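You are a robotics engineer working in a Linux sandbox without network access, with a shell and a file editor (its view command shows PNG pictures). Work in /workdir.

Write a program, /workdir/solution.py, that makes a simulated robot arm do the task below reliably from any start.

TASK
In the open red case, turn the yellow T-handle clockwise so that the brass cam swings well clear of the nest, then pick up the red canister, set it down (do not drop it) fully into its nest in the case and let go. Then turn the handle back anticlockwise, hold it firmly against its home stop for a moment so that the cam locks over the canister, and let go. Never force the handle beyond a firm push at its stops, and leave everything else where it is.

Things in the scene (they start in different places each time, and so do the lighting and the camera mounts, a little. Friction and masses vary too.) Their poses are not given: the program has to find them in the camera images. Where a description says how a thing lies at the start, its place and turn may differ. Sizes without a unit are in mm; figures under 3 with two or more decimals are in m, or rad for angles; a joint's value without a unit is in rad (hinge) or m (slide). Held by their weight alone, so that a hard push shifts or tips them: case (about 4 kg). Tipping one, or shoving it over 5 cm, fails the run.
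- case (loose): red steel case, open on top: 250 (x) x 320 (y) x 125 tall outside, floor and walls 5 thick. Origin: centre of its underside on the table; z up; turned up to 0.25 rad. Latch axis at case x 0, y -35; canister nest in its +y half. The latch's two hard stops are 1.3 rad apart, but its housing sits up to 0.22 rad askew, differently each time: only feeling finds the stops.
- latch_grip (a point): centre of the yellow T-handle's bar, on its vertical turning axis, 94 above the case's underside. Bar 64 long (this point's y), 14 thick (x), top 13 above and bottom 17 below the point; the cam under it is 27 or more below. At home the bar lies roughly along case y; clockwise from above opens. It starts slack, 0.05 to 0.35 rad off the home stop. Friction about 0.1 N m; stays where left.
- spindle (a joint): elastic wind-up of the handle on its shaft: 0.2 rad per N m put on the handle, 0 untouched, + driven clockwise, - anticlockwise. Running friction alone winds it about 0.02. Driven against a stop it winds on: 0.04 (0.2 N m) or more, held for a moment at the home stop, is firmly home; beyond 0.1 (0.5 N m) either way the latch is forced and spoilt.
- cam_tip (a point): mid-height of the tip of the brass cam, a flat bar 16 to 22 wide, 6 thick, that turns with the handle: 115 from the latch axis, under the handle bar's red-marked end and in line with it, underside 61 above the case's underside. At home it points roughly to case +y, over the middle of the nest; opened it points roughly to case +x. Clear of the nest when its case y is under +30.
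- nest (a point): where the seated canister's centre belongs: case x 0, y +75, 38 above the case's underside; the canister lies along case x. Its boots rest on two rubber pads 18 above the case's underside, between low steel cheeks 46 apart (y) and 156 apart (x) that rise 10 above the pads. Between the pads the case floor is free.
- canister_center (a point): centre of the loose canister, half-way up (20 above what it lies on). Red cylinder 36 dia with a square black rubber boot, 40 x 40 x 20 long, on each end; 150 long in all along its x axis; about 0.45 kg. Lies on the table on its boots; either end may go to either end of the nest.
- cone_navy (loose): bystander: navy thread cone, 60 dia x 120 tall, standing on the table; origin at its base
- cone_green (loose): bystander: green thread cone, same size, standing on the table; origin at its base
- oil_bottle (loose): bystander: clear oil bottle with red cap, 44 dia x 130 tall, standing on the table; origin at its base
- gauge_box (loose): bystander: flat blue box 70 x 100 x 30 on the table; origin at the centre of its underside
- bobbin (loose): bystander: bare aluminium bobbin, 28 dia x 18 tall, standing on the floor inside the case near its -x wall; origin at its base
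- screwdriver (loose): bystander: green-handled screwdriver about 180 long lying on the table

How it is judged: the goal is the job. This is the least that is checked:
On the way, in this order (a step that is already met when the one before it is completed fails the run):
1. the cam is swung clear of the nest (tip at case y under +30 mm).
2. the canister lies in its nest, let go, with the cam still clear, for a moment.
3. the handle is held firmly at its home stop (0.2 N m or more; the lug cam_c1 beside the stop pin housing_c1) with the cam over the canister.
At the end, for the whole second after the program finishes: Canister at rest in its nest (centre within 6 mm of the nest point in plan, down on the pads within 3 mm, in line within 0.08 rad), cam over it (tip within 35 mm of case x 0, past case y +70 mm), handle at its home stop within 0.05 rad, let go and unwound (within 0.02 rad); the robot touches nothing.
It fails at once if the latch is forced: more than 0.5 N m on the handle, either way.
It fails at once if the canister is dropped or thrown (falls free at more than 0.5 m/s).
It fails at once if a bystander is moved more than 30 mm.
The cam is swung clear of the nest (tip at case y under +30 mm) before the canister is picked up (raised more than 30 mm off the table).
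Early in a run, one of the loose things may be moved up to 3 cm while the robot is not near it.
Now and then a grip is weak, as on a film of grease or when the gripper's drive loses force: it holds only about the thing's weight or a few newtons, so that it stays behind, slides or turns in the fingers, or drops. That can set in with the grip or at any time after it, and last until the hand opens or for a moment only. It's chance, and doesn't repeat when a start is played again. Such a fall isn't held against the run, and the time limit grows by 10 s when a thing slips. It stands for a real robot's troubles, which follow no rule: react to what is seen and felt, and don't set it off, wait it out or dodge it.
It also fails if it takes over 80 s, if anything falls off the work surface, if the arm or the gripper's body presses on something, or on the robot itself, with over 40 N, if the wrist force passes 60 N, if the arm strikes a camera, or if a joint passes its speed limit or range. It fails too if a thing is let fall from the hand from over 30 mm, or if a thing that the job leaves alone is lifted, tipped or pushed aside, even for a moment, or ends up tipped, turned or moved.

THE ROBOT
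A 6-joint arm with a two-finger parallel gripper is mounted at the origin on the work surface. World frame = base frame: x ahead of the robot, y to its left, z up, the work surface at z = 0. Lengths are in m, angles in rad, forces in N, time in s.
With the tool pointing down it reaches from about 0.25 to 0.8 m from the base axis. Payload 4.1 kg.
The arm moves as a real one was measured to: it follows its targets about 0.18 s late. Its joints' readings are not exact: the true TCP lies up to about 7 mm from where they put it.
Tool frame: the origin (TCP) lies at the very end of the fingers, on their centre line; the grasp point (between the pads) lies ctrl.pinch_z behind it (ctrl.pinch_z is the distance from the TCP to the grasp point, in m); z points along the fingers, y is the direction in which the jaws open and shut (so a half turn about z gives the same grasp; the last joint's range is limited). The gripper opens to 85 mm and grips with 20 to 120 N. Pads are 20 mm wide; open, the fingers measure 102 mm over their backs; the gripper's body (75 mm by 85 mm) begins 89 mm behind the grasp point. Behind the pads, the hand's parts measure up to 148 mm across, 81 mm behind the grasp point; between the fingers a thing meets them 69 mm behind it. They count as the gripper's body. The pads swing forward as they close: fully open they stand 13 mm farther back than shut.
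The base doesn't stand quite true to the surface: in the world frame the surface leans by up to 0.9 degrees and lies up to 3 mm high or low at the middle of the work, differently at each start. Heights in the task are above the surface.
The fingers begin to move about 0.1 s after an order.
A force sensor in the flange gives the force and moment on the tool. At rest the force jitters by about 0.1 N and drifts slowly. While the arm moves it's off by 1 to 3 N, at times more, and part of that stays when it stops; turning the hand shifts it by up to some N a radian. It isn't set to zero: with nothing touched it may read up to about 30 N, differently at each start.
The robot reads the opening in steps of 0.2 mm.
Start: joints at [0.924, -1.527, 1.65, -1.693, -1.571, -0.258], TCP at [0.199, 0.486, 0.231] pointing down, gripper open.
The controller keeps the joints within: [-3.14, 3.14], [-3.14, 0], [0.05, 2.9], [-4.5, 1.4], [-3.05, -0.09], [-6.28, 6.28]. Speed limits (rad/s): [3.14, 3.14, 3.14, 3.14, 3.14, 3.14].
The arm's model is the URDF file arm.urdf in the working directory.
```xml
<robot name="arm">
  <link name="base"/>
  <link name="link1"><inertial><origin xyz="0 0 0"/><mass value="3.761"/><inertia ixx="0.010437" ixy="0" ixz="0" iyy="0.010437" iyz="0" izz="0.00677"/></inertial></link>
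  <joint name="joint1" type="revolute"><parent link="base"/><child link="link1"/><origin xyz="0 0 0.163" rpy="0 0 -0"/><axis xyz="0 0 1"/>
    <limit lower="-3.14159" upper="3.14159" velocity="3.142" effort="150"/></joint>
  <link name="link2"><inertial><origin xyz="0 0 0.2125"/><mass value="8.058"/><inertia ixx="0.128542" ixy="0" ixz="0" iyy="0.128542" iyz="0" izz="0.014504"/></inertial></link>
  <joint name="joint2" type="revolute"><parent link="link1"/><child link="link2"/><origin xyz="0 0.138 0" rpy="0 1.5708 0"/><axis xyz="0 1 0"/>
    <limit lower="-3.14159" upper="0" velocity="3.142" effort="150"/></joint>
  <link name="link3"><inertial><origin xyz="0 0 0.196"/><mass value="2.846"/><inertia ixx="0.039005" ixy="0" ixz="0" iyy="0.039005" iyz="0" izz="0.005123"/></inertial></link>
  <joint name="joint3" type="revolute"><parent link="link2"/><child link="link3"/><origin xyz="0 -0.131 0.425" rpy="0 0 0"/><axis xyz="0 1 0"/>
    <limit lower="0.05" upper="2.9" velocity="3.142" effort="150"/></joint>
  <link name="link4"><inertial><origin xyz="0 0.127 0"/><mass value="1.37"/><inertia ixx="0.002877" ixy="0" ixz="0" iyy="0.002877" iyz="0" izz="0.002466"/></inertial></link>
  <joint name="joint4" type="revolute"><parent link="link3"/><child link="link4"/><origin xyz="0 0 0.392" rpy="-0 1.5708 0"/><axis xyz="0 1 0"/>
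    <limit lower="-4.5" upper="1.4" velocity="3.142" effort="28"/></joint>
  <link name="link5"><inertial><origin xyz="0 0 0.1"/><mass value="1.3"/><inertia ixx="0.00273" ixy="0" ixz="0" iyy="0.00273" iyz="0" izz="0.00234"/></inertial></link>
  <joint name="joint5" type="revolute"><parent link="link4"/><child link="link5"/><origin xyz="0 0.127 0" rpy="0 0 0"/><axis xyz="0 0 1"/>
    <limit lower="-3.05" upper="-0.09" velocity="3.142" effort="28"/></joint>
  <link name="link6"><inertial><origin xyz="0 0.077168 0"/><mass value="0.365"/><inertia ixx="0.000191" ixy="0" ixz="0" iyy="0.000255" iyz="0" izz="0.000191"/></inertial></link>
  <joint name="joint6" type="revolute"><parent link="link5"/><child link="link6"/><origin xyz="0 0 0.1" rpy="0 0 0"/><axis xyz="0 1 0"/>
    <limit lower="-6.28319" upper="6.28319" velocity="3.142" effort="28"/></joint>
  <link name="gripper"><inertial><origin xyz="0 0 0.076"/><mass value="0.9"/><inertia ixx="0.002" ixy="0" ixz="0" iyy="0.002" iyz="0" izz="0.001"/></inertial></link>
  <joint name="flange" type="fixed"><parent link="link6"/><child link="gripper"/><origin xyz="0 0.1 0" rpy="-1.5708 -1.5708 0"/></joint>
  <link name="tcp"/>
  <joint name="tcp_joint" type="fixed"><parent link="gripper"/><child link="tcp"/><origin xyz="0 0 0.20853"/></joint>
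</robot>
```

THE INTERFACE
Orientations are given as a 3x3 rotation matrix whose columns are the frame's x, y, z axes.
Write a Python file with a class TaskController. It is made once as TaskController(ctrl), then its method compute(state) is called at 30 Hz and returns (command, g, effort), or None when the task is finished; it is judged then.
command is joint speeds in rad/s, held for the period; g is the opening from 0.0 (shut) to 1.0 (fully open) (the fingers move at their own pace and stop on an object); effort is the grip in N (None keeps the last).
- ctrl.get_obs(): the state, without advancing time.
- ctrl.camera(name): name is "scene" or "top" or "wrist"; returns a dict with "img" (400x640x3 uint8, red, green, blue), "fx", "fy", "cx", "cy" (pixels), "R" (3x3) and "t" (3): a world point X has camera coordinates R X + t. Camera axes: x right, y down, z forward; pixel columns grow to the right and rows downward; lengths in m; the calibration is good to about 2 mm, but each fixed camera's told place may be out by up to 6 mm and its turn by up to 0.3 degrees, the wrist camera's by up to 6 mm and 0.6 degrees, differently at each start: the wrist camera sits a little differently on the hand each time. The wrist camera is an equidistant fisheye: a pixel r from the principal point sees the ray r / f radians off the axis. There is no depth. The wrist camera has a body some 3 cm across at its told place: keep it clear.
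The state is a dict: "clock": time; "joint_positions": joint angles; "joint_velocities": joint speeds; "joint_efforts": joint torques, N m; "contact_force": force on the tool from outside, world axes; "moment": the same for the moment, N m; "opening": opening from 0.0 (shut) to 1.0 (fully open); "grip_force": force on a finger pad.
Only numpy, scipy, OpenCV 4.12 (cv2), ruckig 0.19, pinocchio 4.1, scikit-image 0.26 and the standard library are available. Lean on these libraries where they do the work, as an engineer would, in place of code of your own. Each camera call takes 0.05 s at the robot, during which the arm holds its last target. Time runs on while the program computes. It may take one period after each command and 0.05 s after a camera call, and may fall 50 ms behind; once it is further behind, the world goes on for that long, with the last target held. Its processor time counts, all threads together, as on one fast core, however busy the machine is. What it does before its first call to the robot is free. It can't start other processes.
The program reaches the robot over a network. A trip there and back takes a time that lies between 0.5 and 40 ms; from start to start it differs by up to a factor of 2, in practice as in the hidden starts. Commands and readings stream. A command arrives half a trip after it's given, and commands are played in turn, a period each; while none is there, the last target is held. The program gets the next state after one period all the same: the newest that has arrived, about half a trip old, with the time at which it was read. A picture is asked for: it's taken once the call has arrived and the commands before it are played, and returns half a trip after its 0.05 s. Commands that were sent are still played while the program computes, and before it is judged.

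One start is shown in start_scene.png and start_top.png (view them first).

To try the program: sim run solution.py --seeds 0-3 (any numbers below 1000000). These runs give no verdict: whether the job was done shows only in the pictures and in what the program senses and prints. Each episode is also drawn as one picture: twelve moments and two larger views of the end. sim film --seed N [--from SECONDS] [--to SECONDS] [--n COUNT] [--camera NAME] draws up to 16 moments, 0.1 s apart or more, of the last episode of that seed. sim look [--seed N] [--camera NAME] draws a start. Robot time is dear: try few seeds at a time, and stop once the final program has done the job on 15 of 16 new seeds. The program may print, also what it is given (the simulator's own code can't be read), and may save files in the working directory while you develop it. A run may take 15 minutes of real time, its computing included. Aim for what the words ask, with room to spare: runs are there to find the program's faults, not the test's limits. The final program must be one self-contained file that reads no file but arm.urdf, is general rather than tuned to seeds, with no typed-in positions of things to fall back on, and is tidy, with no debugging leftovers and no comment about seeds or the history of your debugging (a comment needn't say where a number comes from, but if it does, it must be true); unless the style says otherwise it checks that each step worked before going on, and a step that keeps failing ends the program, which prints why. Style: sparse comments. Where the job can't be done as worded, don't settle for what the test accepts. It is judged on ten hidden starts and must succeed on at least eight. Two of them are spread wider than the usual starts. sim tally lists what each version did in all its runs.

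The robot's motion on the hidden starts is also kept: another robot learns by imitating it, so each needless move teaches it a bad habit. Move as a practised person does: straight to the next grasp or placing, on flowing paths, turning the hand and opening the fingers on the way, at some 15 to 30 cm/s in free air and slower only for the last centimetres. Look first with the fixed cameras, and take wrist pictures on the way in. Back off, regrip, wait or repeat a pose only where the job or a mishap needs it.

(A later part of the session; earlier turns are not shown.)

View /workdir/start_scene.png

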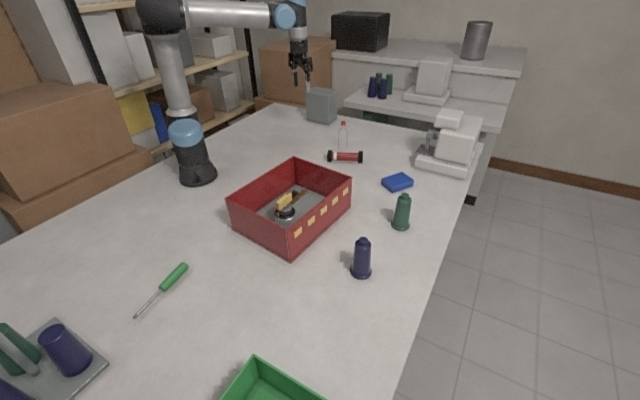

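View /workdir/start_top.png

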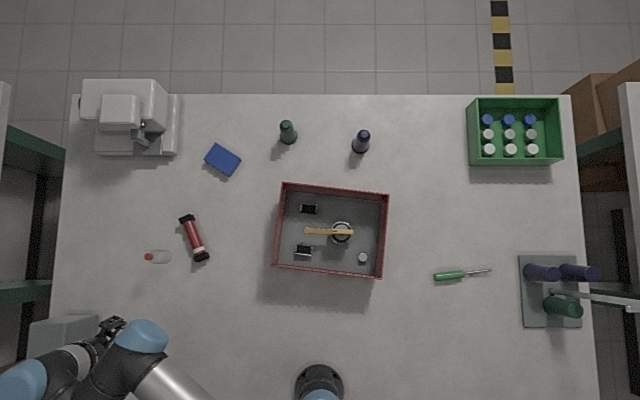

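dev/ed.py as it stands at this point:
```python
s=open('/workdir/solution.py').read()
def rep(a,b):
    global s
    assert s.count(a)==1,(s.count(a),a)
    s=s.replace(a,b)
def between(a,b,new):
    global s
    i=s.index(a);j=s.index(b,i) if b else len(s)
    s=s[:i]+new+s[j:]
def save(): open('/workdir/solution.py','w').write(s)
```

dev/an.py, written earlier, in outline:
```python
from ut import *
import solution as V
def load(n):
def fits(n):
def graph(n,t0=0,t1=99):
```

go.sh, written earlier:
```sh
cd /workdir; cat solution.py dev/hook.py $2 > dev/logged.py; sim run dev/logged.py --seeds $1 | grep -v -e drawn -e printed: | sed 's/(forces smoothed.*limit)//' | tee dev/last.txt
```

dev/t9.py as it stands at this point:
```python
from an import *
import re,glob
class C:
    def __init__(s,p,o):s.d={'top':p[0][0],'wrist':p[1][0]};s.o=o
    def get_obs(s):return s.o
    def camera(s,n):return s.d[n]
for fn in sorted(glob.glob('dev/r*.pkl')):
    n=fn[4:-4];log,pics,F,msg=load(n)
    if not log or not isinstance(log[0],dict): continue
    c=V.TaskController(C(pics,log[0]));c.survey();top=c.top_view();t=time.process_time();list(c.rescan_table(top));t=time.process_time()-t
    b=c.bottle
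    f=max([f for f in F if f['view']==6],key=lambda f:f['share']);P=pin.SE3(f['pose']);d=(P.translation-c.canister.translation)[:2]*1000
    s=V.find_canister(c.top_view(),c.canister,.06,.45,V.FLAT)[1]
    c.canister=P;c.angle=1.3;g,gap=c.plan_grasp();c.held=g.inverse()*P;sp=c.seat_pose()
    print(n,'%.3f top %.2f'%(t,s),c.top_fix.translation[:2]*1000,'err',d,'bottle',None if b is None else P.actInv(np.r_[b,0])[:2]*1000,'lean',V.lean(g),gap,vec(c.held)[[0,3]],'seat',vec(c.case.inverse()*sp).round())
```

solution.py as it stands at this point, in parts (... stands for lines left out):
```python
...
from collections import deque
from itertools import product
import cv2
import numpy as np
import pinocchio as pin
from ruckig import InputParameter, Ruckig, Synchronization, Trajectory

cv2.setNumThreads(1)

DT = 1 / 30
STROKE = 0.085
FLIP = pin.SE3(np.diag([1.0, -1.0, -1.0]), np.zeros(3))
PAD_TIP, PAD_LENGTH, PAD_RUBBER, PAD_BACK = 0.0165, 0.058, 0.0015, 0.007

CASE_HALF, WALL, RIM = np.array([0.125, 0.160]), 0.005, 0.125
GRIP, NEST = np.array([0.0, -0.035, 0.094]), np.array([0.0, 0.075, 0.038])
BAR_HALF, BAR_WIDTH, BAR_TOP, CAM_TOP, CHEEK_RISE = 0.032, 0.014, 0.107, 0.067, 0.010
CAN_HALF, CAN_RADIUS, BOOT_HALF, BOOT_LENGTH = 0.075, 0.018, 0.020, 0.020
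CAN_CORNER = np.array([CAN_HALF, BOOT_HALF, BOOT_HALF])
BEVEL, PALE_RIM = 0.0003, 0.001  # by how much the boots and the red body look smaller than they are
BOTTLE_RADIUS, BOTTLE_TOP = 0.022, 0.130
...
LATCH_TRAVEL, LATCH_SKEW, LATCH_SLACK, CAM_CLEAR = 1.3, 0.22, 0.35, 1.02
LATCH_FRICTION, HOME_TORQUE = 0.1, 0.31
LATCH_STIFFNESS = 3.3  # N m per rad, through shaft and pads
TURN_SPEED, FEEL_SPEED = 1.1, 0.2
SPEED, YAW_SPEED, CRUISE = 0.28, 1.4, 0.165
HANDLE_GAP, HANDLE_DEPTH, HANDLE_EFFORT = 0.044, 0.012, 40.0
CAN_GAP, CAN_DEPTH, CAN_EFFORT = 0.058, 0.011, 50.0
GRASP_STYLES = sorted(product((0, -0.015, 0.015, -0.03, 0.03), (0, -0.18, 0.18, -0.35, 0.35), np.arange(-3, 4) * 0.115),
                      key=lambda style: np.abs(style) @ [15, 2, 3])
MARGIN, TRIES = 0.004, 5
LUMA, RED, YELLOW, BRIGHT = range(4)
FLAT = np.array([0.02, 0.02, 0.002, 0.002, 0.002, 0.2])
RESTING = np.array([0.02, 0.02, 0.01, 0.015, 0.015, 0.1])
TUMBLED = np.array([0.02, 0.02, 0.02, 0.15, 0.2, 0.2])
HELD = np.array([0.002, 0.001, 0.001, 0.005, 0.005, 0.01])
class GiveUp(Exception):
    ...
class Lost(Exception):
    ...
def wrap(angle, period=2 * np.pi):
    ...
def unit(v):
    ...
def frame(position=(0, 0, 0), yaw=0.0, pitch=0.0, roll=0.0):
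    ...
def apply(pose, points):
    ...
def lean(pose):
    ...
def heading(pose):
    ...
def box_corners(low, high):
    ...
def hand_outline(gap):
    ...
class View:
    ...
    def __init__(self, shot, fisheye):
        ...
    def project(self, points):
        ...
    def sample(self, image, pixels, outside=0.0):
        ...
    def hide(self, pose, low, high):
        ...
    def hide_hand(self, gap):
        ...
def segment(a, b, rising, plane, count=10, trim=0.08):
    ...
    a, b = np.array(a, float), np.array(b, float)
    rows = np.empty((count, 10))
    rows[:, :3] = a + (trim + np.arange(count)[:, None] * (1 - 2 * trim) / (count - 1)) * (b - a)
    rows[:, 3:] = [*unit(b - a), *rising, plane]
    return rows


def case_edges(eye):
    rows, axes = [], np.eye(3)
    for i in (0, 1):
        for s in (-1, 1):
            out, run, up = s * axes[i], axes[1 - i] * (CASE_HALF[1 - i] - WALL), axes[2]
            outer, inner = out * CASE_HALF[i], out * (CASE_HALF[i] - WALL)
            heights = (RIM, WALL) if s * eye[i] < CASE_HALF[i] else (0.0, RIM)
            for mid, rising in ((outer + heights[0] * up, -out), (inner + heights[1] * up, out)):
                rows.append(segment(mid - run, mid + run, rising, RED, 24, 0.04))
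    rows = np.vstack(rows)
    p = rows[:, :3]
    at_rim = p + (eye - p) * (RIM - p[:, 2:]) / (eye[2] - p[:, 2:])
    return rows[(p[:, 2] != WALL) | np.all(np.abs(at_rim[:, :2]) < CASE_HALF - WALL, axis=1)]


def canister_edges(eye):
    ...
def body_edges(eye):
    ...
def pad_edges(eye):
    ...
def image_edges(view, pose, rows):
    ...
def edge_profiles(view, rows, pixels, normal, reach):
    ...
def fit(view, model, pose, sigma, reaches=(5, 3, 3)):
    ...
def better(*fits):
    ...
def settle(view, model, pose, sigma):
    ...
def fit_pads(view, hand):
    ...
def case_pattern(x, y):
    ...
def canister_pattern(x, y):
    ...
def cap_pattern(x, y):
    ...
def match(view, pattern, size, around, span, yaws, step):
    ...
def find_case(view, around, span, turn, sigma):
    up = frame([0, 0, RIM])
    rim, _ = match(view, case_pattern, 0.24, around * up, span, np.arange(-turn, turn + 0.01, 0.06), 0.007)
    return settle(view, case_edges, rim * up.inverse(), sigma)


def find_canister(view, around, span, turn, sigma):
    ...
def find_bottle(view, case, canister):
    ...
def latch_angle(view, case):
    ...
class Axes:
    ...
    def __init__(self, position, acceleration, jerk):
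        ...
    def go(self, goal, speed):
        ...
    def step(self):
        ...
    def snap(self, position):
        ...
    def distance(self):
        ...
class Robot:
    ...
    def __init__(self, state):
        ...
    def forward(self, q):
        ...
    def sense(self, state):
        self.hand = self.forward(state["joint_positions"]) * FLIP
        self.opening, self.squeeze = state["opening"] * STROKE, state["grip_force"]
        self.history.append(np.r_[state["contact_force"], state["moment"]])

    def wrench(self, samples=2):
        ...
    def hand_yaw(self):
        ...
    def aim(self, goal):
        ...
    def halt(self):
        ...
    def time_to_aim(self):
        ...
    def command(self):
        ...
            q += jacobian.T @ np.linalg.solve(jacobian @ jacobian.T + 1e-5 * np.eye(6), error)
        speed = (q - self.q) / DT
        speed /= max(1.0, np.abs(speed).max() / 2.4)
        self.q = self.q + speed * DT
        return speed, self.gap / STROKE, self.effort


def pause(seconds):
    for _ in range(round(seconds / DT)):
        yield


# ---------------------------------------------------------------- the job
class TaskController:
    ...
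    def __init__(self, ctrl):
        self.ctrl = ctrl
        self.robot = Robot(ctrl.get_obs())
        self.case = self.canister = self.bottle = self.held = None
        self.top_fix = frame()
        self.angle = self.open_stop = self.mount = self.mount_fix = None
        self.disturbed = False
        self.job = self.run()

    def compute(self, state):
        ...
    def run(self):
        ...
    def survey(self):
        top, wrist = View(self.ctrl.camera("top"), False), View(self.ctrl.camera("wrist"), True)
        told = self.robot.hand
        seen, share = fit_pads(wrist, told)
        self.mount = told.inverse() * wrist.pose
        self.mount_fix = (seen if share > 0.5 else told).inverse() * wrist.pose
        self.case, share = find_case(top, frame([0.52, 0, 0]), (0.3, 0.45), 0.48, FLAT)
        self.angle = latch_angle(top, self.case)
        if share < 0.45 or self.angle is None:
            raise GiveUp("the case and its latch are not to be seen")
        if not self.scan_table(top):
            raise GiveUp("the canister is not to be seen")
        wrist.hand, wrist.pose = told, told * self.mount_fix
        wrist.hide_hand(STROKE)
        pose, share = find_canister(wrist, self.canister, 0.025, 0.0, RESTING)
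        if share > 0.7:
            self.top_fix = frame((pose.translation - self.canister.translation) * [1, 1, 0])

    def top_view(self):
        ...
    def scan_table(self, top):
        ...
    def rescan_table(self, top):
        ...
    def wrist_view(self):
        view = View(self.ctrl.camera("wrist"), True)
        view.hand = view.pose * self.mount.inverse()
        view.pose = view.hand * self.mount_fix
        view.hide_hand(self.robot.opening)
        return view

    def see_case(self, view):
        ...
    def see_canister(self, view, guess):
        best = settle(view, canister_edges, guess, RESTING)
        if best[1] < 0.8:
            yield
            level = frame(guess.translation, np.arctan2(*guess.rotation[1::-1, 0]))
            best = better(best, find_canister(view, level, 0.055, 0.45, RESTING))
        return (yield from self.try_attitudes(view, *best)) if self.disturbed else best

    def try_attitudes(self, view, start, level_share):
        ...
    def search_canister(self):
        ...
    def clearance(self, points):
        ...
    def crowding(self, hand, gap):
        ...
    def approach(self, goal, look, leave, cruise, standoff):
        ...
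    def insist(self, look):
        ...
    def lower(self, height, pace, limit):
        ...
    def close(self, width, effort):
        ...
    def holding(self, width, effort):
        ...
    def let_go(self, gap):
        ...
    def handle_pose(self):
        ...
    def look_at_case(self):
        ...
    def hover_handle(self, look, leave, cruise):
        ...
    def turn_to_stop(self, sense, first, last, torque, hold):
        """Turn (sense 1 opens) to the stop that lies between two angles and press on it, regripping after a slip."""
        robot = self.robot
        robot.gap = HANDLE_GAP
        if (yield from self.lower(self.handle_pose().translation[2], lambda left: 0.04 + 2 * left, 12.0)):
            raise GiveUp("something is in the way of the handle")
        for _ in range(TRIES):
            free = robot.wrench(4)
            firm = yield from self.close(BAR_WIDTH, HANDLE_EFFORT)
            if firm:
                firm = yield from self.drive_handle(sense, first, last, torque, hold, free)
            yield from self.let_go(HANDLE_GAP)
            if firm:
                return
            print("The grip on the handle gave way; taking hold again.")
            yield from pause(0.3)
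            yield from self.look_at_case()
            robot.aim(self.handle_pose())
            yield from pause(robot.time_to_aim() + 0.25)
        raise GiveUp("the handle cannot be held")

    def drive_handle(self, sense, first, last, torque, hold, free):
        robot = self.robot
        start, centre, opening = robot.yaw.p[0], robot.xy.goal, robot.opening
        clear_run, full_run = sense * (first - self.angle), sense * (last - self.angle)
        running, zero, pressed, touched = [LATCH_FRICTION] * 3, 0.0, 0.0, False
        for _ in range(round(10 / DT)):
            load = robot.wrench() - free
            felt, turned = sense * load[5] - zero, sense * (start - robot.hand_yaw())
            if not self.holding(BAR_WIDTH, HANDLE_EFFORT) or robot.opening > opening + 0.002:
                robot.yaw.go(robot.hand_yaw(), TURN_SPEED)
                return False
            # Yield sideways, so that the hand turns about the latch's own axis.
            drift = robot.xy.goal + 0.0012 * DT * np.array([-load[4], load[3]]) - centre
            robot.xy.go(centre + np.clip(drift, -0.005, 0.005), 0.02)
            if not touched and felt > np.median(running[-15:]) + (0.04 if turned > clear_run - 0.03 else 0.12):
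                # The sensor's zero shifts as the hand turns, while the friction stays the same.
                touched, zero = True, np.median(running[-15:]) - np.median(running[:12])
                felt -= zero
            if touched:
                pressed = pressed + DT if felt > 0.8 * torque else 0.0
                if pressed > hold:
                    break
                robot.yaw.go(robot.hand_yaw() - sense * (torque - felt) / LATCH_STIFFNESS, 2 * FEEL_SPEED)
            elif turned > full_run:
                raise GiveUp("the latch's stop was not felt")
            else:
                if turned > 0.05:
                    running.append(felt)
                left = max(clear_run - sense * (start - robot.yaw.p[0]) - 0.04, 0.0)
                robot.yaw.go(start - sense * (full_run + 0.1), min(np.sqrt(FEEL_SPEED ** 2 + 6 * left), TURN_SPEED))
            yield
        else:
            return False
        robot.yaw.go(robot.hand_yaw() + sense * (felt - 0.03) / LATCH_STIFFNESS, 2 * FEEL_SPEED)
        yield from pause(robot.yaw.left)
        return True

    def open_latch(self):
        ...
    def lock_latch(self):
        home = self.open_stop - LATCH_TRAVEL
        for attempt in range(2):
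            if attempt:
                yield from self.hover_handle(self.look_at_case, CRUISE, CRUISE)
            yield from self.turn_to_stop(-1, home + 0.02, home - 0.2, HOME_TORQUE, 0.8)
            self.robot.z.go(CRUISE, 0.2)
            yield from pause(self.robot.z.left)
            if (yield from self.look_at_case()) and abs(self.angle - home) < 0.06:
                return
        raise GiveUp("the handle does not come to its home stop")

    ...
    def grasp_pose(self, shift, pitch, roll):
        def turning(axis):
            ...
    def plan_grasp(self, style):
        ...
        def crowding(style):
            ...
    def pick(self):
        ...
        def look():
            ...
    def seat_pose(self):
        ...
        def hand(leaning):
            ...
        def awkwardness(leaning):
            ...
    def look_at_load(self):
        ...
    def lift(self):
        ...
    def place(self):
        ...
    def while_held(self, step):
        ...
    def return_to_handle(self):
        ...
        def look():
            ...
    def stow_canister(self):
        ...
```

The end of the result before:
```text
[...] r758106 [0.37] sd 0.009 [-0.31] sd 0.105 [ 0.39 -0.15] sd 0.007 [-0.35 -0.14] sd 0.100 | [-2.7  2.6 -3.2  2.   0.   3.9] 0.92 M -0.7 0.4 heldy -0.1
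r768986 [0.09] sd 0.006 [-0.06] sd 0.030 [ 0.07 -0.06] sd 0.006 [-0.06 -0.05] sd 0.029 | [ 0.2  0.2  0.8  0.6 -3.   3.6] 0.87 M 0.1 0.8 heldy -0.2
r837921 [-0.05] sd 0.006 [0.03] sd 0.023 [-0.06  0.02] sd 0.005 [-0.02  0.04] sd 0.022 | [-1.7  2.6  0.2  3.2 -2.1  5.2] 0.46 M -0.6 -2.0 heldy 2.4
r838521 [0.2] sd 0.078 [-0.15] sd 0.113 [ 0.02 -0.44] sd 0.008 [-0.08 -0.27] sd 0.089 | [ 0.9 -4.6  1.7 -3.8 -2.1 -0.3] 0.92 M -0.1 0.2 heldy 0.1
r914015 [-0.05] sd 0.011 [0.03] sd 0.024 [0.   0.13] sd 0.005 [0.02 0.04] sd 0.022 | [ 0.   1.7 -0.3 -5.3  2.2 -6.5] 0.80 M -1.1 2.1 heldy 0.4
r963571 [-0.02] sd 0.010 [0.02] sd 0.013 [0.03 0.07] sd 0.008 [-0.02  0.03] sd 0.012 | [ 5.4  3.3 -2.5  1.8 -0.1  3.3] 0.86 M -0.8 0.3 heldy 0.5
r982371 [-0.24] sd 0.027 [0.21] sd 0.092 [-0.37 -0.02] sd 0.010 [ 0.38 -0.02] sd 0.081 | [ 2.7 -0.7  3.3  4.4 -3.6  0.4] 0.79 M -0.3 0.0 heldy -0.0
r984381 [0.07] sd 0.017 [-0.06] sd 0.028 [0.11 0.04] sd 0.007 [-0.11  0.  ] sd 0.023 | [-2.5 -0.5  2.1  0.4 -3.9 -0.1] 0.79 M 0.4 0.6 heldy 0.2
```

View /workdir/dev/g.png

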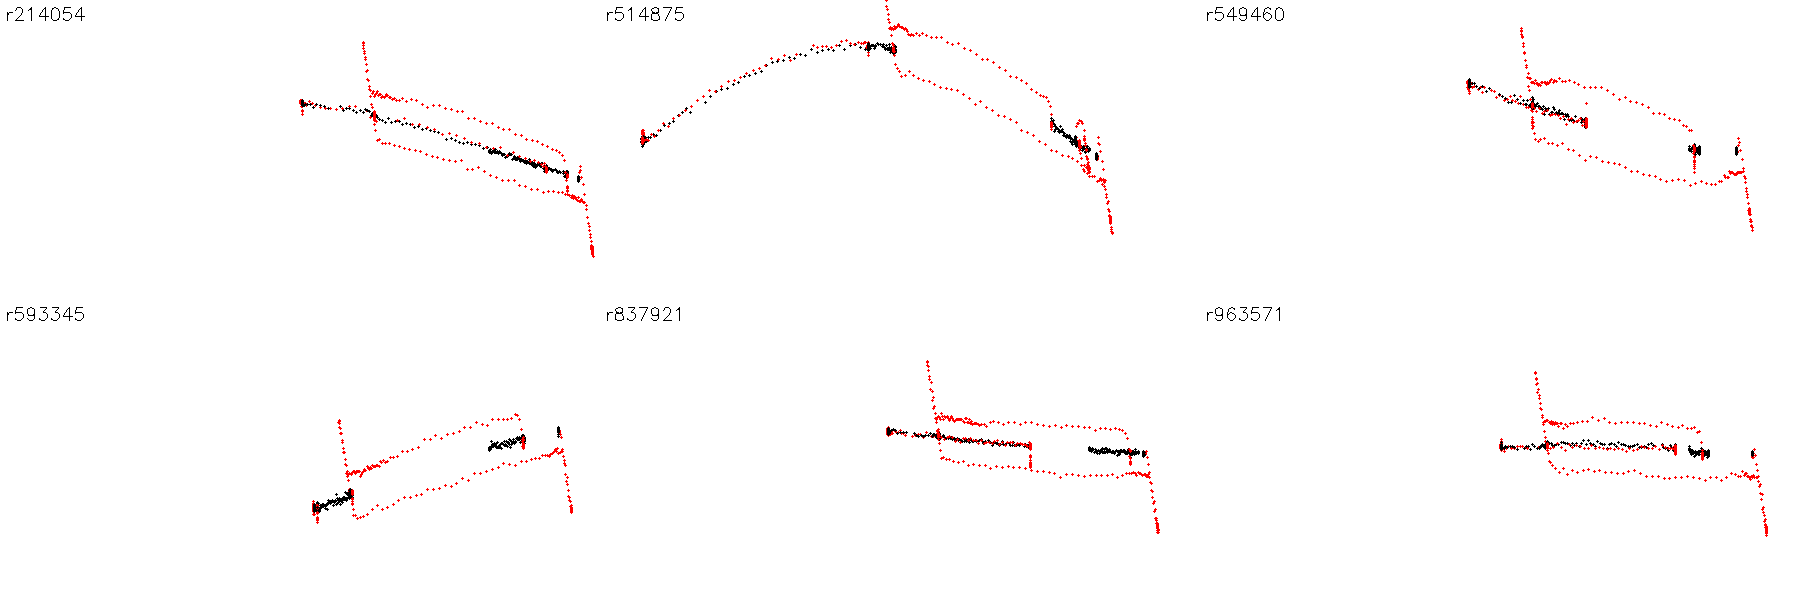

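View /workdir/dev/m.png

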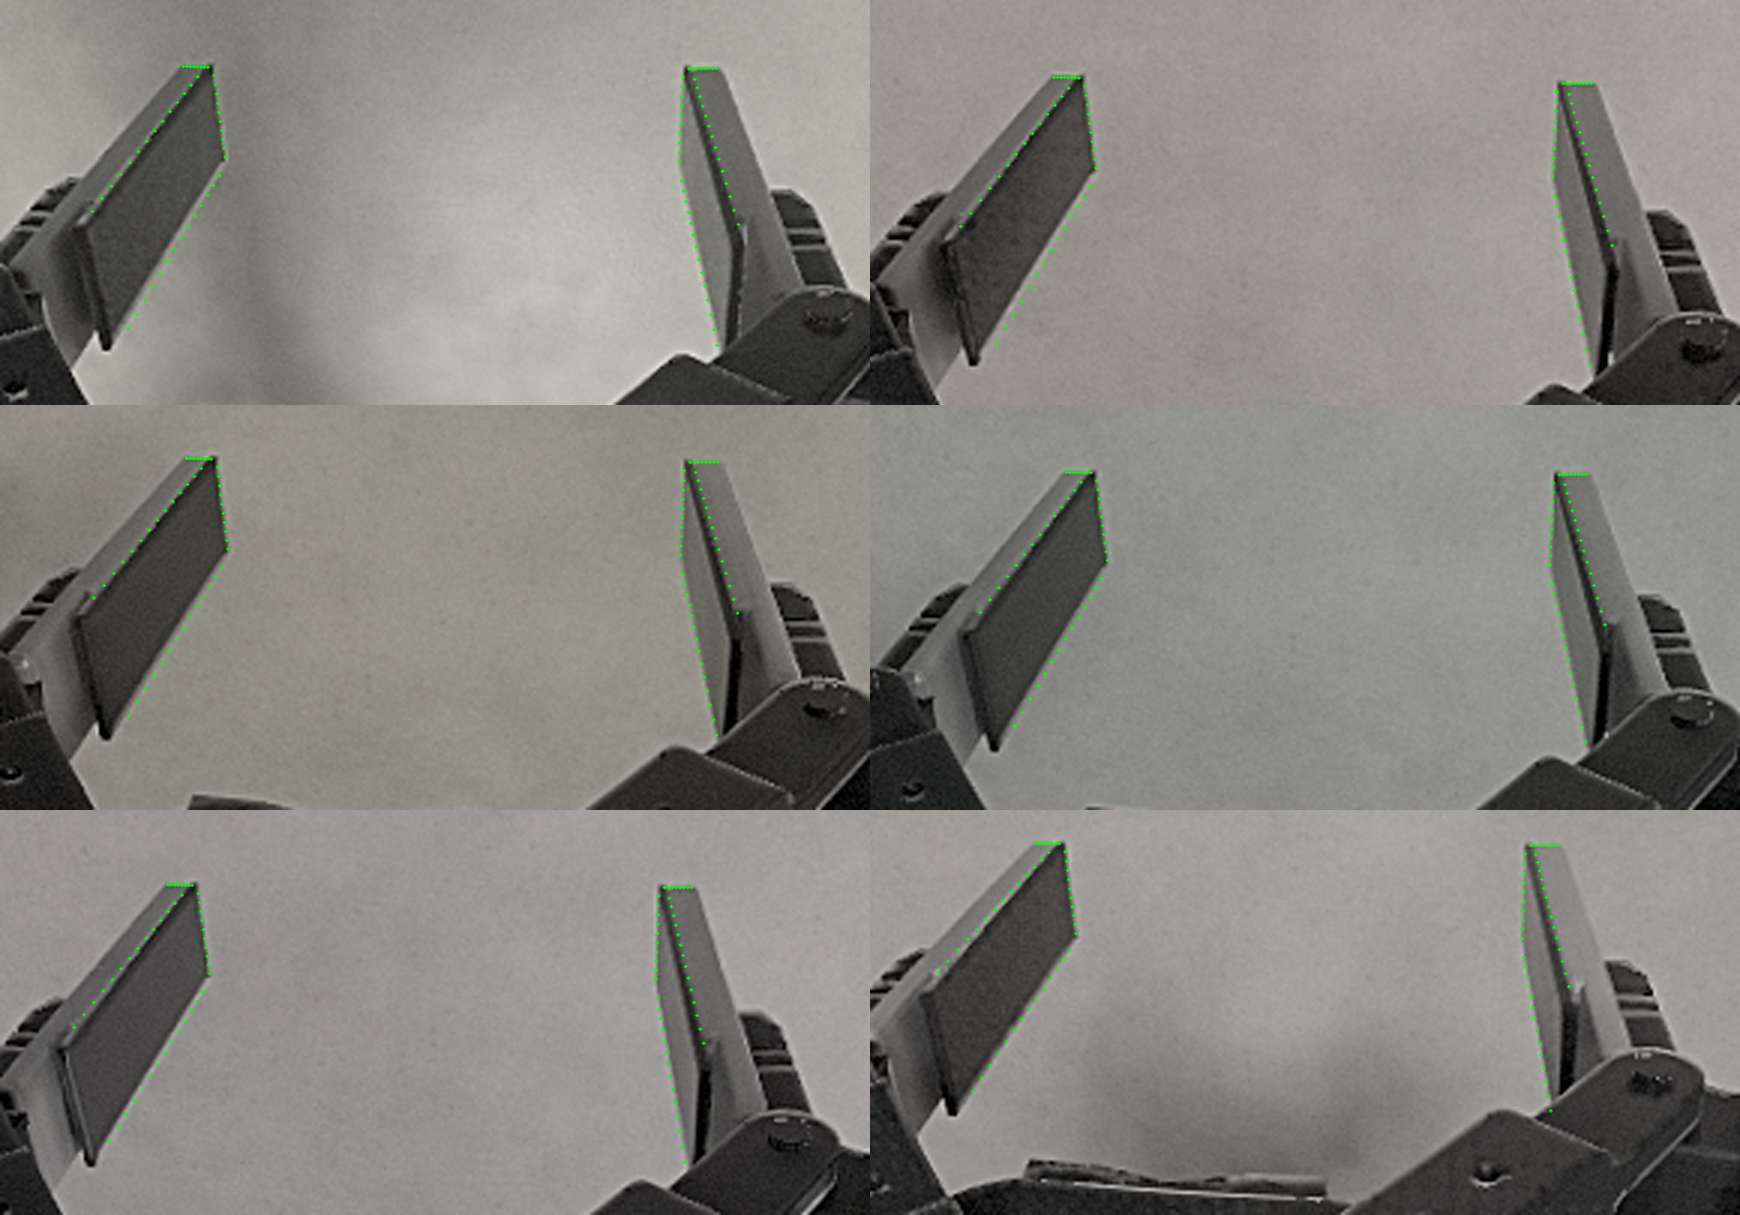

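```bash
cd /workdir/dev; cat > edit6.py <<'E'
from ed import *
rep("(seen if share > 0.5 else told)","(seen if share > 0.3 else told)")
rep('''def pause(seconds):''','''class TorqueGauge:
    """Kalman filter for the latch's friction and the moment reading's zero, which is a sine of the hand's yaw."""

    def __init__(self):
        self.x = np.array([0.0, 0.0, 0.0, LATCH_FRICTION])
        self.P = np.diag([2.0, 0.3, 0.3, 0.015]) ** 2

    @property
    def friction(self):
        return self.x[3]

    def torque(self, moment, yaw):
        return moment - self.x[:3] @ [1, np.sin(yaw), np.cos(yaw)]

    def learn(self, moment, yaw, sense):
        """Take in a reading with the hand free (sense 0) or the handle running either way."""
        self.P[0, 0] += (0.003 if sense else 0.02) ** 2
        h = np.array([1, np.sin(yaw), np.cos(yaw), sense])
        gain = self.P @ h / (h @ self.P @ h + (0.015 if sense else 0.004) ** 2)
        self.x = self.x + gain * (moment - h @ self.x)
        self.P = self.P - np.outer(gain, h @ self.P)


def pause(seconds):''')
rep("        self.top_fix = frame()\n","        self.top_fix, self.gauge = frame(), TorqueGauge()\n")
rep('''            free = robot.wrench(4)
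            firm =''','''            free = robot.wrench(4)
            self.gauge.learn(free[5], robot.hand_yaw(), 0)
            firm =''')
between("        running, zero, pressed, touched =","            if touched:\n",'''        gauge, readings, pressed, touched = self.gauge, deque(), 0.0, False
        for _ in range(round(10 / DT)):
            load, yaw = robot.wrench(), robot.hand_yaw()
            felt, turned = sense * gauge.torque(load[5], yaw), sense * (start - yaw)
            if not self.holding(BAR_WIDTH, HANDLE_EFFORT) or robot.opening > opening + 0.002:
                robot.yaw.go(yaw, TURN_SPEED)
                return False
            # Yield sideways, so that the hand turns about the latch's own axis.
            drift = robot.xy.goal + 0.0012 * DT * (load - free)[[4, 3]] * [-1, 1] - centre
            robot.xy.go(centre + np.clip(drift, -0.005, 0.005), 0.02)
            touched = touched or felt > gauge.friction + (0.04 if turned > clear_run - 0.03 else 0.15)
''')
rep("robot.yaw.go(robot.hand_yaw() - sense * (torque - felt)","robot.yaw.go(yaw - sense * (torque - felt)")
rep("robot.yaw.go(robot.hand_yaw() + sense * (felt - 0.03)","robot.yaw.go(yaw + sense * (felt - 0.03)")
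rep('''                if turned > 0.05:
                    running.append(felt)
''','''                if turned > 0.07:
                    readings.append((load[5], yaw, sense))
                if len(readings) > 3:  # the newest may be the first of the stop
                    gauge.learn(*readings.popleft())
''')
save()
E
python edit6.py; cd ..; cat > dev/t11.py <<'E'
from an import *
import glob
X=[];Y=[]
for fn in sorted(glob.glob('dev/r*.pkl')):
    n=fn[4:-4];log,pics,F,msg=load(n);A=lambda k:np.array([l[k] for l in log]);t=A('clock')
    tag=A('tag');M=A('moment')[:,2];T=[fk(q)*V.FLIP for q in A('joint_positions')];yaw=np.unwrap([V.heading(x) for x in T]);M2=(M+np.roll(M,1))/2
    g=V.TorqueGauge();o=[n]
    dr=np.array(['drive' in x for x in tag]);st=np.where(dr[1:]&~dr[:-1])[0]+1;en=np.where(~dr[1:]&dr[:-1])[0]
    for a,b in list(zip(st,en))[:2]:
        sense=1 if 'open_l' in tag[a] else -1;k=a-1
        while 'close' in tag[k]:k-=1
        g.learn(M[k-3:k+1].mean(),yaw[k],0);R=[];res=[];peak=a+np.argmax(-sense*yaw[a:b])
        for i in range(a,b):
            turned=sense*(yaw[a]-yaw[i]);r=sense*g.torque(M2[i],yaw[i])-g.friction
            left=sense*(yaw[i]-yaw[peak])
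            if r>.04 and left<.1:break
            res.append((r,left))
            if turned>.07:R.append((M2[i],yaw[i],sense))
            if len(R)>3:g.learn(*R.pop(0))
        res=np.array(res)
        o.append('| maxres fast %.3f slow %.3f f %.3f zeroerr %.3f'%(res[:,0][res[:,1]>.4].max(),res[:,0][(res[:,1]<.4)&(res[:,1]>.1)].max(),g.friction,sense*g.torque(M[b+8:b+12].mean(),yaw[b+10])))
    print(*o)
    P=np.array([x.translation for x in T]);cs={}
    for f in F:
        if f['model']=='case_edges' and f['hand'] is not None and f['share']>.9:cs[f['view']]=f
    vs=[v for v in cs if 'return' in pics[v][3] or 'place' in pics[v][3]]
    def vel(v):
        i=np.searchsorted(t,pics[v][2]);return (P[i]-P[i-2])/(t[i]-t[i-2])
    if len(vs)>2:
        x=np.array([vel(v) for v in vs]);y=np.array([V.apply(pin.SE3(cs[v]['pose']),V.GRIP) for v in vs]);X+=list(x-x.mean(0));Y+=list(y-y.mean(0))
X=np.array(X);Y=np.array(Y);k=(X*Y).sum(0)/(X*X).sum(0);print('latency ms',k*1000,Y.std(0)*1000,(Y-X*k).std(0)*1000)
E
python dev/t11.py
```

```text
r018231 | maxres fast 0.029 slow 0.019 f 0.091 zeroerr -0.003 | maxres fast 0.022 slow 0.013 f 0.096 zeroerr -0.010
r018570 | maxres fast 0.009 slow 0.015 f 0.094 zeroerr 0.028 | maxres fast 0.021 slow 0.015 f 0.099 zeroerr 0.018
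r056087 | maxres fast 0.011 slow 0.006 f 0.097 zeroerr 0.013 | maxres fast 0.031 slow 0.003 f 0.100 zeroerr 0.016
r062035 | maxres fast 0.025 slow 0.008 f 0.107 zeroerr 0.023 | maxres fast 0.015 slow -0.000 f 0.102 zeroerr 0.023
r092178 | maxres fast 0.007 slow 0.010 f 0.099 zeroerr 0.017 | maxres fast 0.023 slow 0.003 f 0.103 zeroerr 0.016
r105622 | maxres fast 0.011 slow 0.002 f 0.097 zeroerr 0.008 | maxres fast 0.016 slow -0.004 f 0.103 zeroerr 0.011
r168626 | maxres fast 0.026 slow 0.006 f 0.102 zeroerr 0.018 | maxres fast 0.011 slow 0.004 f 0.099 zeroerr 0.013
r214054 | maxres fast 0.037 slow 0.008 f 0.086 zeroerr 0.003 | maxres fast 0.017 slow 0.001 f 0.094 zeroerr 0.011
r215601 | maxres fast 0.009 slow 0.011 f 0.095 zeroerr 0.014 | maxres fast 0.014 slow 0.008 f 0.099 zeroerr 0.014
r299943 | maxres fast 0.016 slow 0.016 f 0.097 zeroerr 0.013 | maxres fast 0.013 slow 0.004 f 0.095 zeroerr 0.016
r312063 | maxres fast 0.012 slow 0.009 f 0.101 zeroerr 0.014 | maxres fast 0.021 slow 0.003 f 0.101 zeroerr 0.015
r319021 | maxres fast 0.019 slow 0.014 f 0.098 zeroerr 0.016 | maxres fast 0.020 slow 0.006 f 0.100 zeroerr 0.012
r513131 | maxres fast 0.015 slow 0.005 f 0.097 zeroerr 0.010 | maxres fast 0.017 slow 0.004 f 0.099 zeroerr 0.012
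r514875 | maxres fast 0.052 slow 0.014 f 0.086 zeroerr -0.007 | maxres fast 0.008 slow 0.008 f 0.084 zeroerr 0.073
r524804 | maxres fast 0.010 slow 0.014 f 0.101 zeroerr 0.014 | maxres fast 0.013 slow 0.009 f 0.100 zeroerr 0.016
r549460 | maxres fast 0.051 slow -0.009 f 0.074 zeroerr -0.034 | maxres fast 0.075 slow -0.007 f 0.108 zeroerr 0.030
r593345 | maxres fast -0.000 slow 0.014 f 0.101 zeroerr 0.027 | maxres fast 0.018 slow -0.002 f 0.105 zeroerr 0.027
r655667 | maxres fast 0.015 slow 0.016 f 0.095 zeroerr 0.006 | maxres fast 0.021 slow 0.006 f 0.101 zeroerr 0.020
r758106 | maxres fast 0.000 slow 0.019 f 0.095 zeroerr 0.026 | maxres fast 0.028 slow 0.013 f 0.102 zeroerr 0.017
r768986 | maxres fast 0.007 slow 0.012 f 0.099 zeroerr 0.017 | maxres fast 0.021 slow 0.000 f 0.103 zeroerr 0.018
r837921 | maxres fast 0.012 slow 0.017 f 0.096 zeroerr 0.018 | maxres fast 0.018 slow 0.001 f 0.093 zeroerr 0.013
r838521 | maxres fast 0.016 slow 0.027 f 0.100 zeroerr 0.019 | maxres fast 0.023 slow 0.000 f 0.102 zeroerr 0.037
r914015 | maxres fast 0.016 slow 0.012 f 0.097 zeroerr 0.011 | maxres fast 0.018 slow 0.000 f 0.093 zeroerr 0.008
r963571 | maxres fast 0.023 slow 0.007 f 0.091 zeroerr 0.005 | maxres fast 0.021 slow 0.005 f 0.097 zeroerr 0.014
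r982371 | maxres fast 0.052 slow 0.014 f 0.090 zeroerr -0.002 | maxres fast 0.031 slow 0.014 f 0.099 zeroerr 0.007
r984381 | maxres fast 0.017 slow 0.014 f 0.096 zeroerr -0.009 | maxres fast 0.020 slow 0.017 f 0.102 zeroerr 0.016
latency ms [-2.84  7.52  0.49] [0.55 0.96 0.78] [0.54 0.68 0.78]
```

```bash
cd /workdir/dev; cat > edit7.py <<'E'
from ed import *
rep("(0.04 if turned > clear_run - 0.03 else 0.15)","(0.045 if turned > clear_run - 0.03 else 0.15)")
rep('''            if touched:
''','''            if turned > full_run:
                raise GiveUp("the latch's stop was not felt")
            if touched:
''')
rep('''            elif turned > full_run:
                raise GiveUp("the latch's stop was not felt")
''','')
rep("home + 0.02, home - 0.2,","home + 0.02, home - 0.25,")
rep('''        self.hand = self.forward(state["joint_positions"]) * FLIP
''','''        q = np.array(state["joint_positions"])
        self.hand = self.forward(q) * FLIP
        self.picture_lag = self.hand.inverse() * self.forward(q - PICTURE_LAG * np.array(state["joint_velocities"])) * FLIP
''')
rep("view.hand = view.pose * self.mount.inverse()","view.hand = view.pose * self.mount.inverse() * self.robot.picture_lag")
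rep("DT = 1 / 30\n","DT = 1 / 30\nPICTURE_LAG = 0.008  # a wrist picture is this much older than its told pose\n")
rep("            self.top_fix = frame((pose.translation - self.canister.translation) * [1, 1, 0])\n","""            self.top_fix = frame(pose.translation - self.canister.translation)
            self.canister = self.top_fix * self.canister
""")
rep('''        best = settle(view, canister_edges, guess, RESTING)
        if best[1] < 0.8:''','''        far = view.hand.translation[2] - guess.translation[2] > 0.12
        best = settle(view, canister_edges, guess, FLAT if far and not self.disturbed else RESTING)
        if best[1] < 0.8:''')
save()
E
python edit7.py; cat > inj_drop.py <<'E'

def _inject(s,st,out):
    r=s.robot
    if not hasattr(s,'t_inj'):
        s.t_inj=None;s.frac=(abs(_PICS[0][0]['t'][0])*1e6)%1
    if s.t_inj is None and 'place/approach' in s.stack():
        s.t_inj=st['clock']+s.frac*2.2;print('inject at',s.t_inj,s.frac)
    if s.t_inj and s.t_inj<st['clock']<s.t_inj+.25: return out[0],.5,out[2]
    return out
TaskController.inject=_inject
E
cd ..; bash dev/go.sh 26-29 dev/inj_drop.py
```

```text
seed 26: ran (34.6 s)
  peaks : {'wrist_N': 13.0, 'joint_speed': 0.35}
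    log r666366
    13.7 inject at 15.188975640219123 0.6616707455541473
    15.7 Trying again: the canister slipped from the fingers.
    33.3 Done: the canister is seated and the latch is home.
seed 27: ran (40.22 s)
  peaks : {'wrist_N': 37.33, 'joint_speed': 0.44}
    log r588255
    12.8 inject at 14.00345086310772 0.558386755958054
    14.5 Trying again: the canister slipped from the fingers.
    27.8 Trying again: the canister is not seated.
    34.6 The canister caught on the nest's cheeks; lining it up again.
    36.2 The canister caught on the nest's cheeks; lining it up again.
    37.5 The canister caught on the nest's cheeks; lining it up again.
    38.3 Stopped: the canister does not go into its nest.
seed 28: ran (35.18 s)
  peaks : {'wrist_N': 25.67, 'joint_speed': 0.35}
    log r957229
    12.4 inject at 13.016862454392557 0.2955283883602533
    13.5 Trying again: the canister slipped from the fingers.
    18.3 Trying again: the canister slipped from the fingers.
    33.9 Done: the canister is seated and the latch is home.
seed 29: stopped at 16.16 s: the force at the wrist passed 60 N (16.16 s)
  peaks : {'wrist_N': 62.35, 'joint_speed': 0.48}
    log r717594
    13.5 inject at 15.606159042430098 0.9497541101954994
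    16.1 Trying again: the canister slipped from the fingers.
4 run
```

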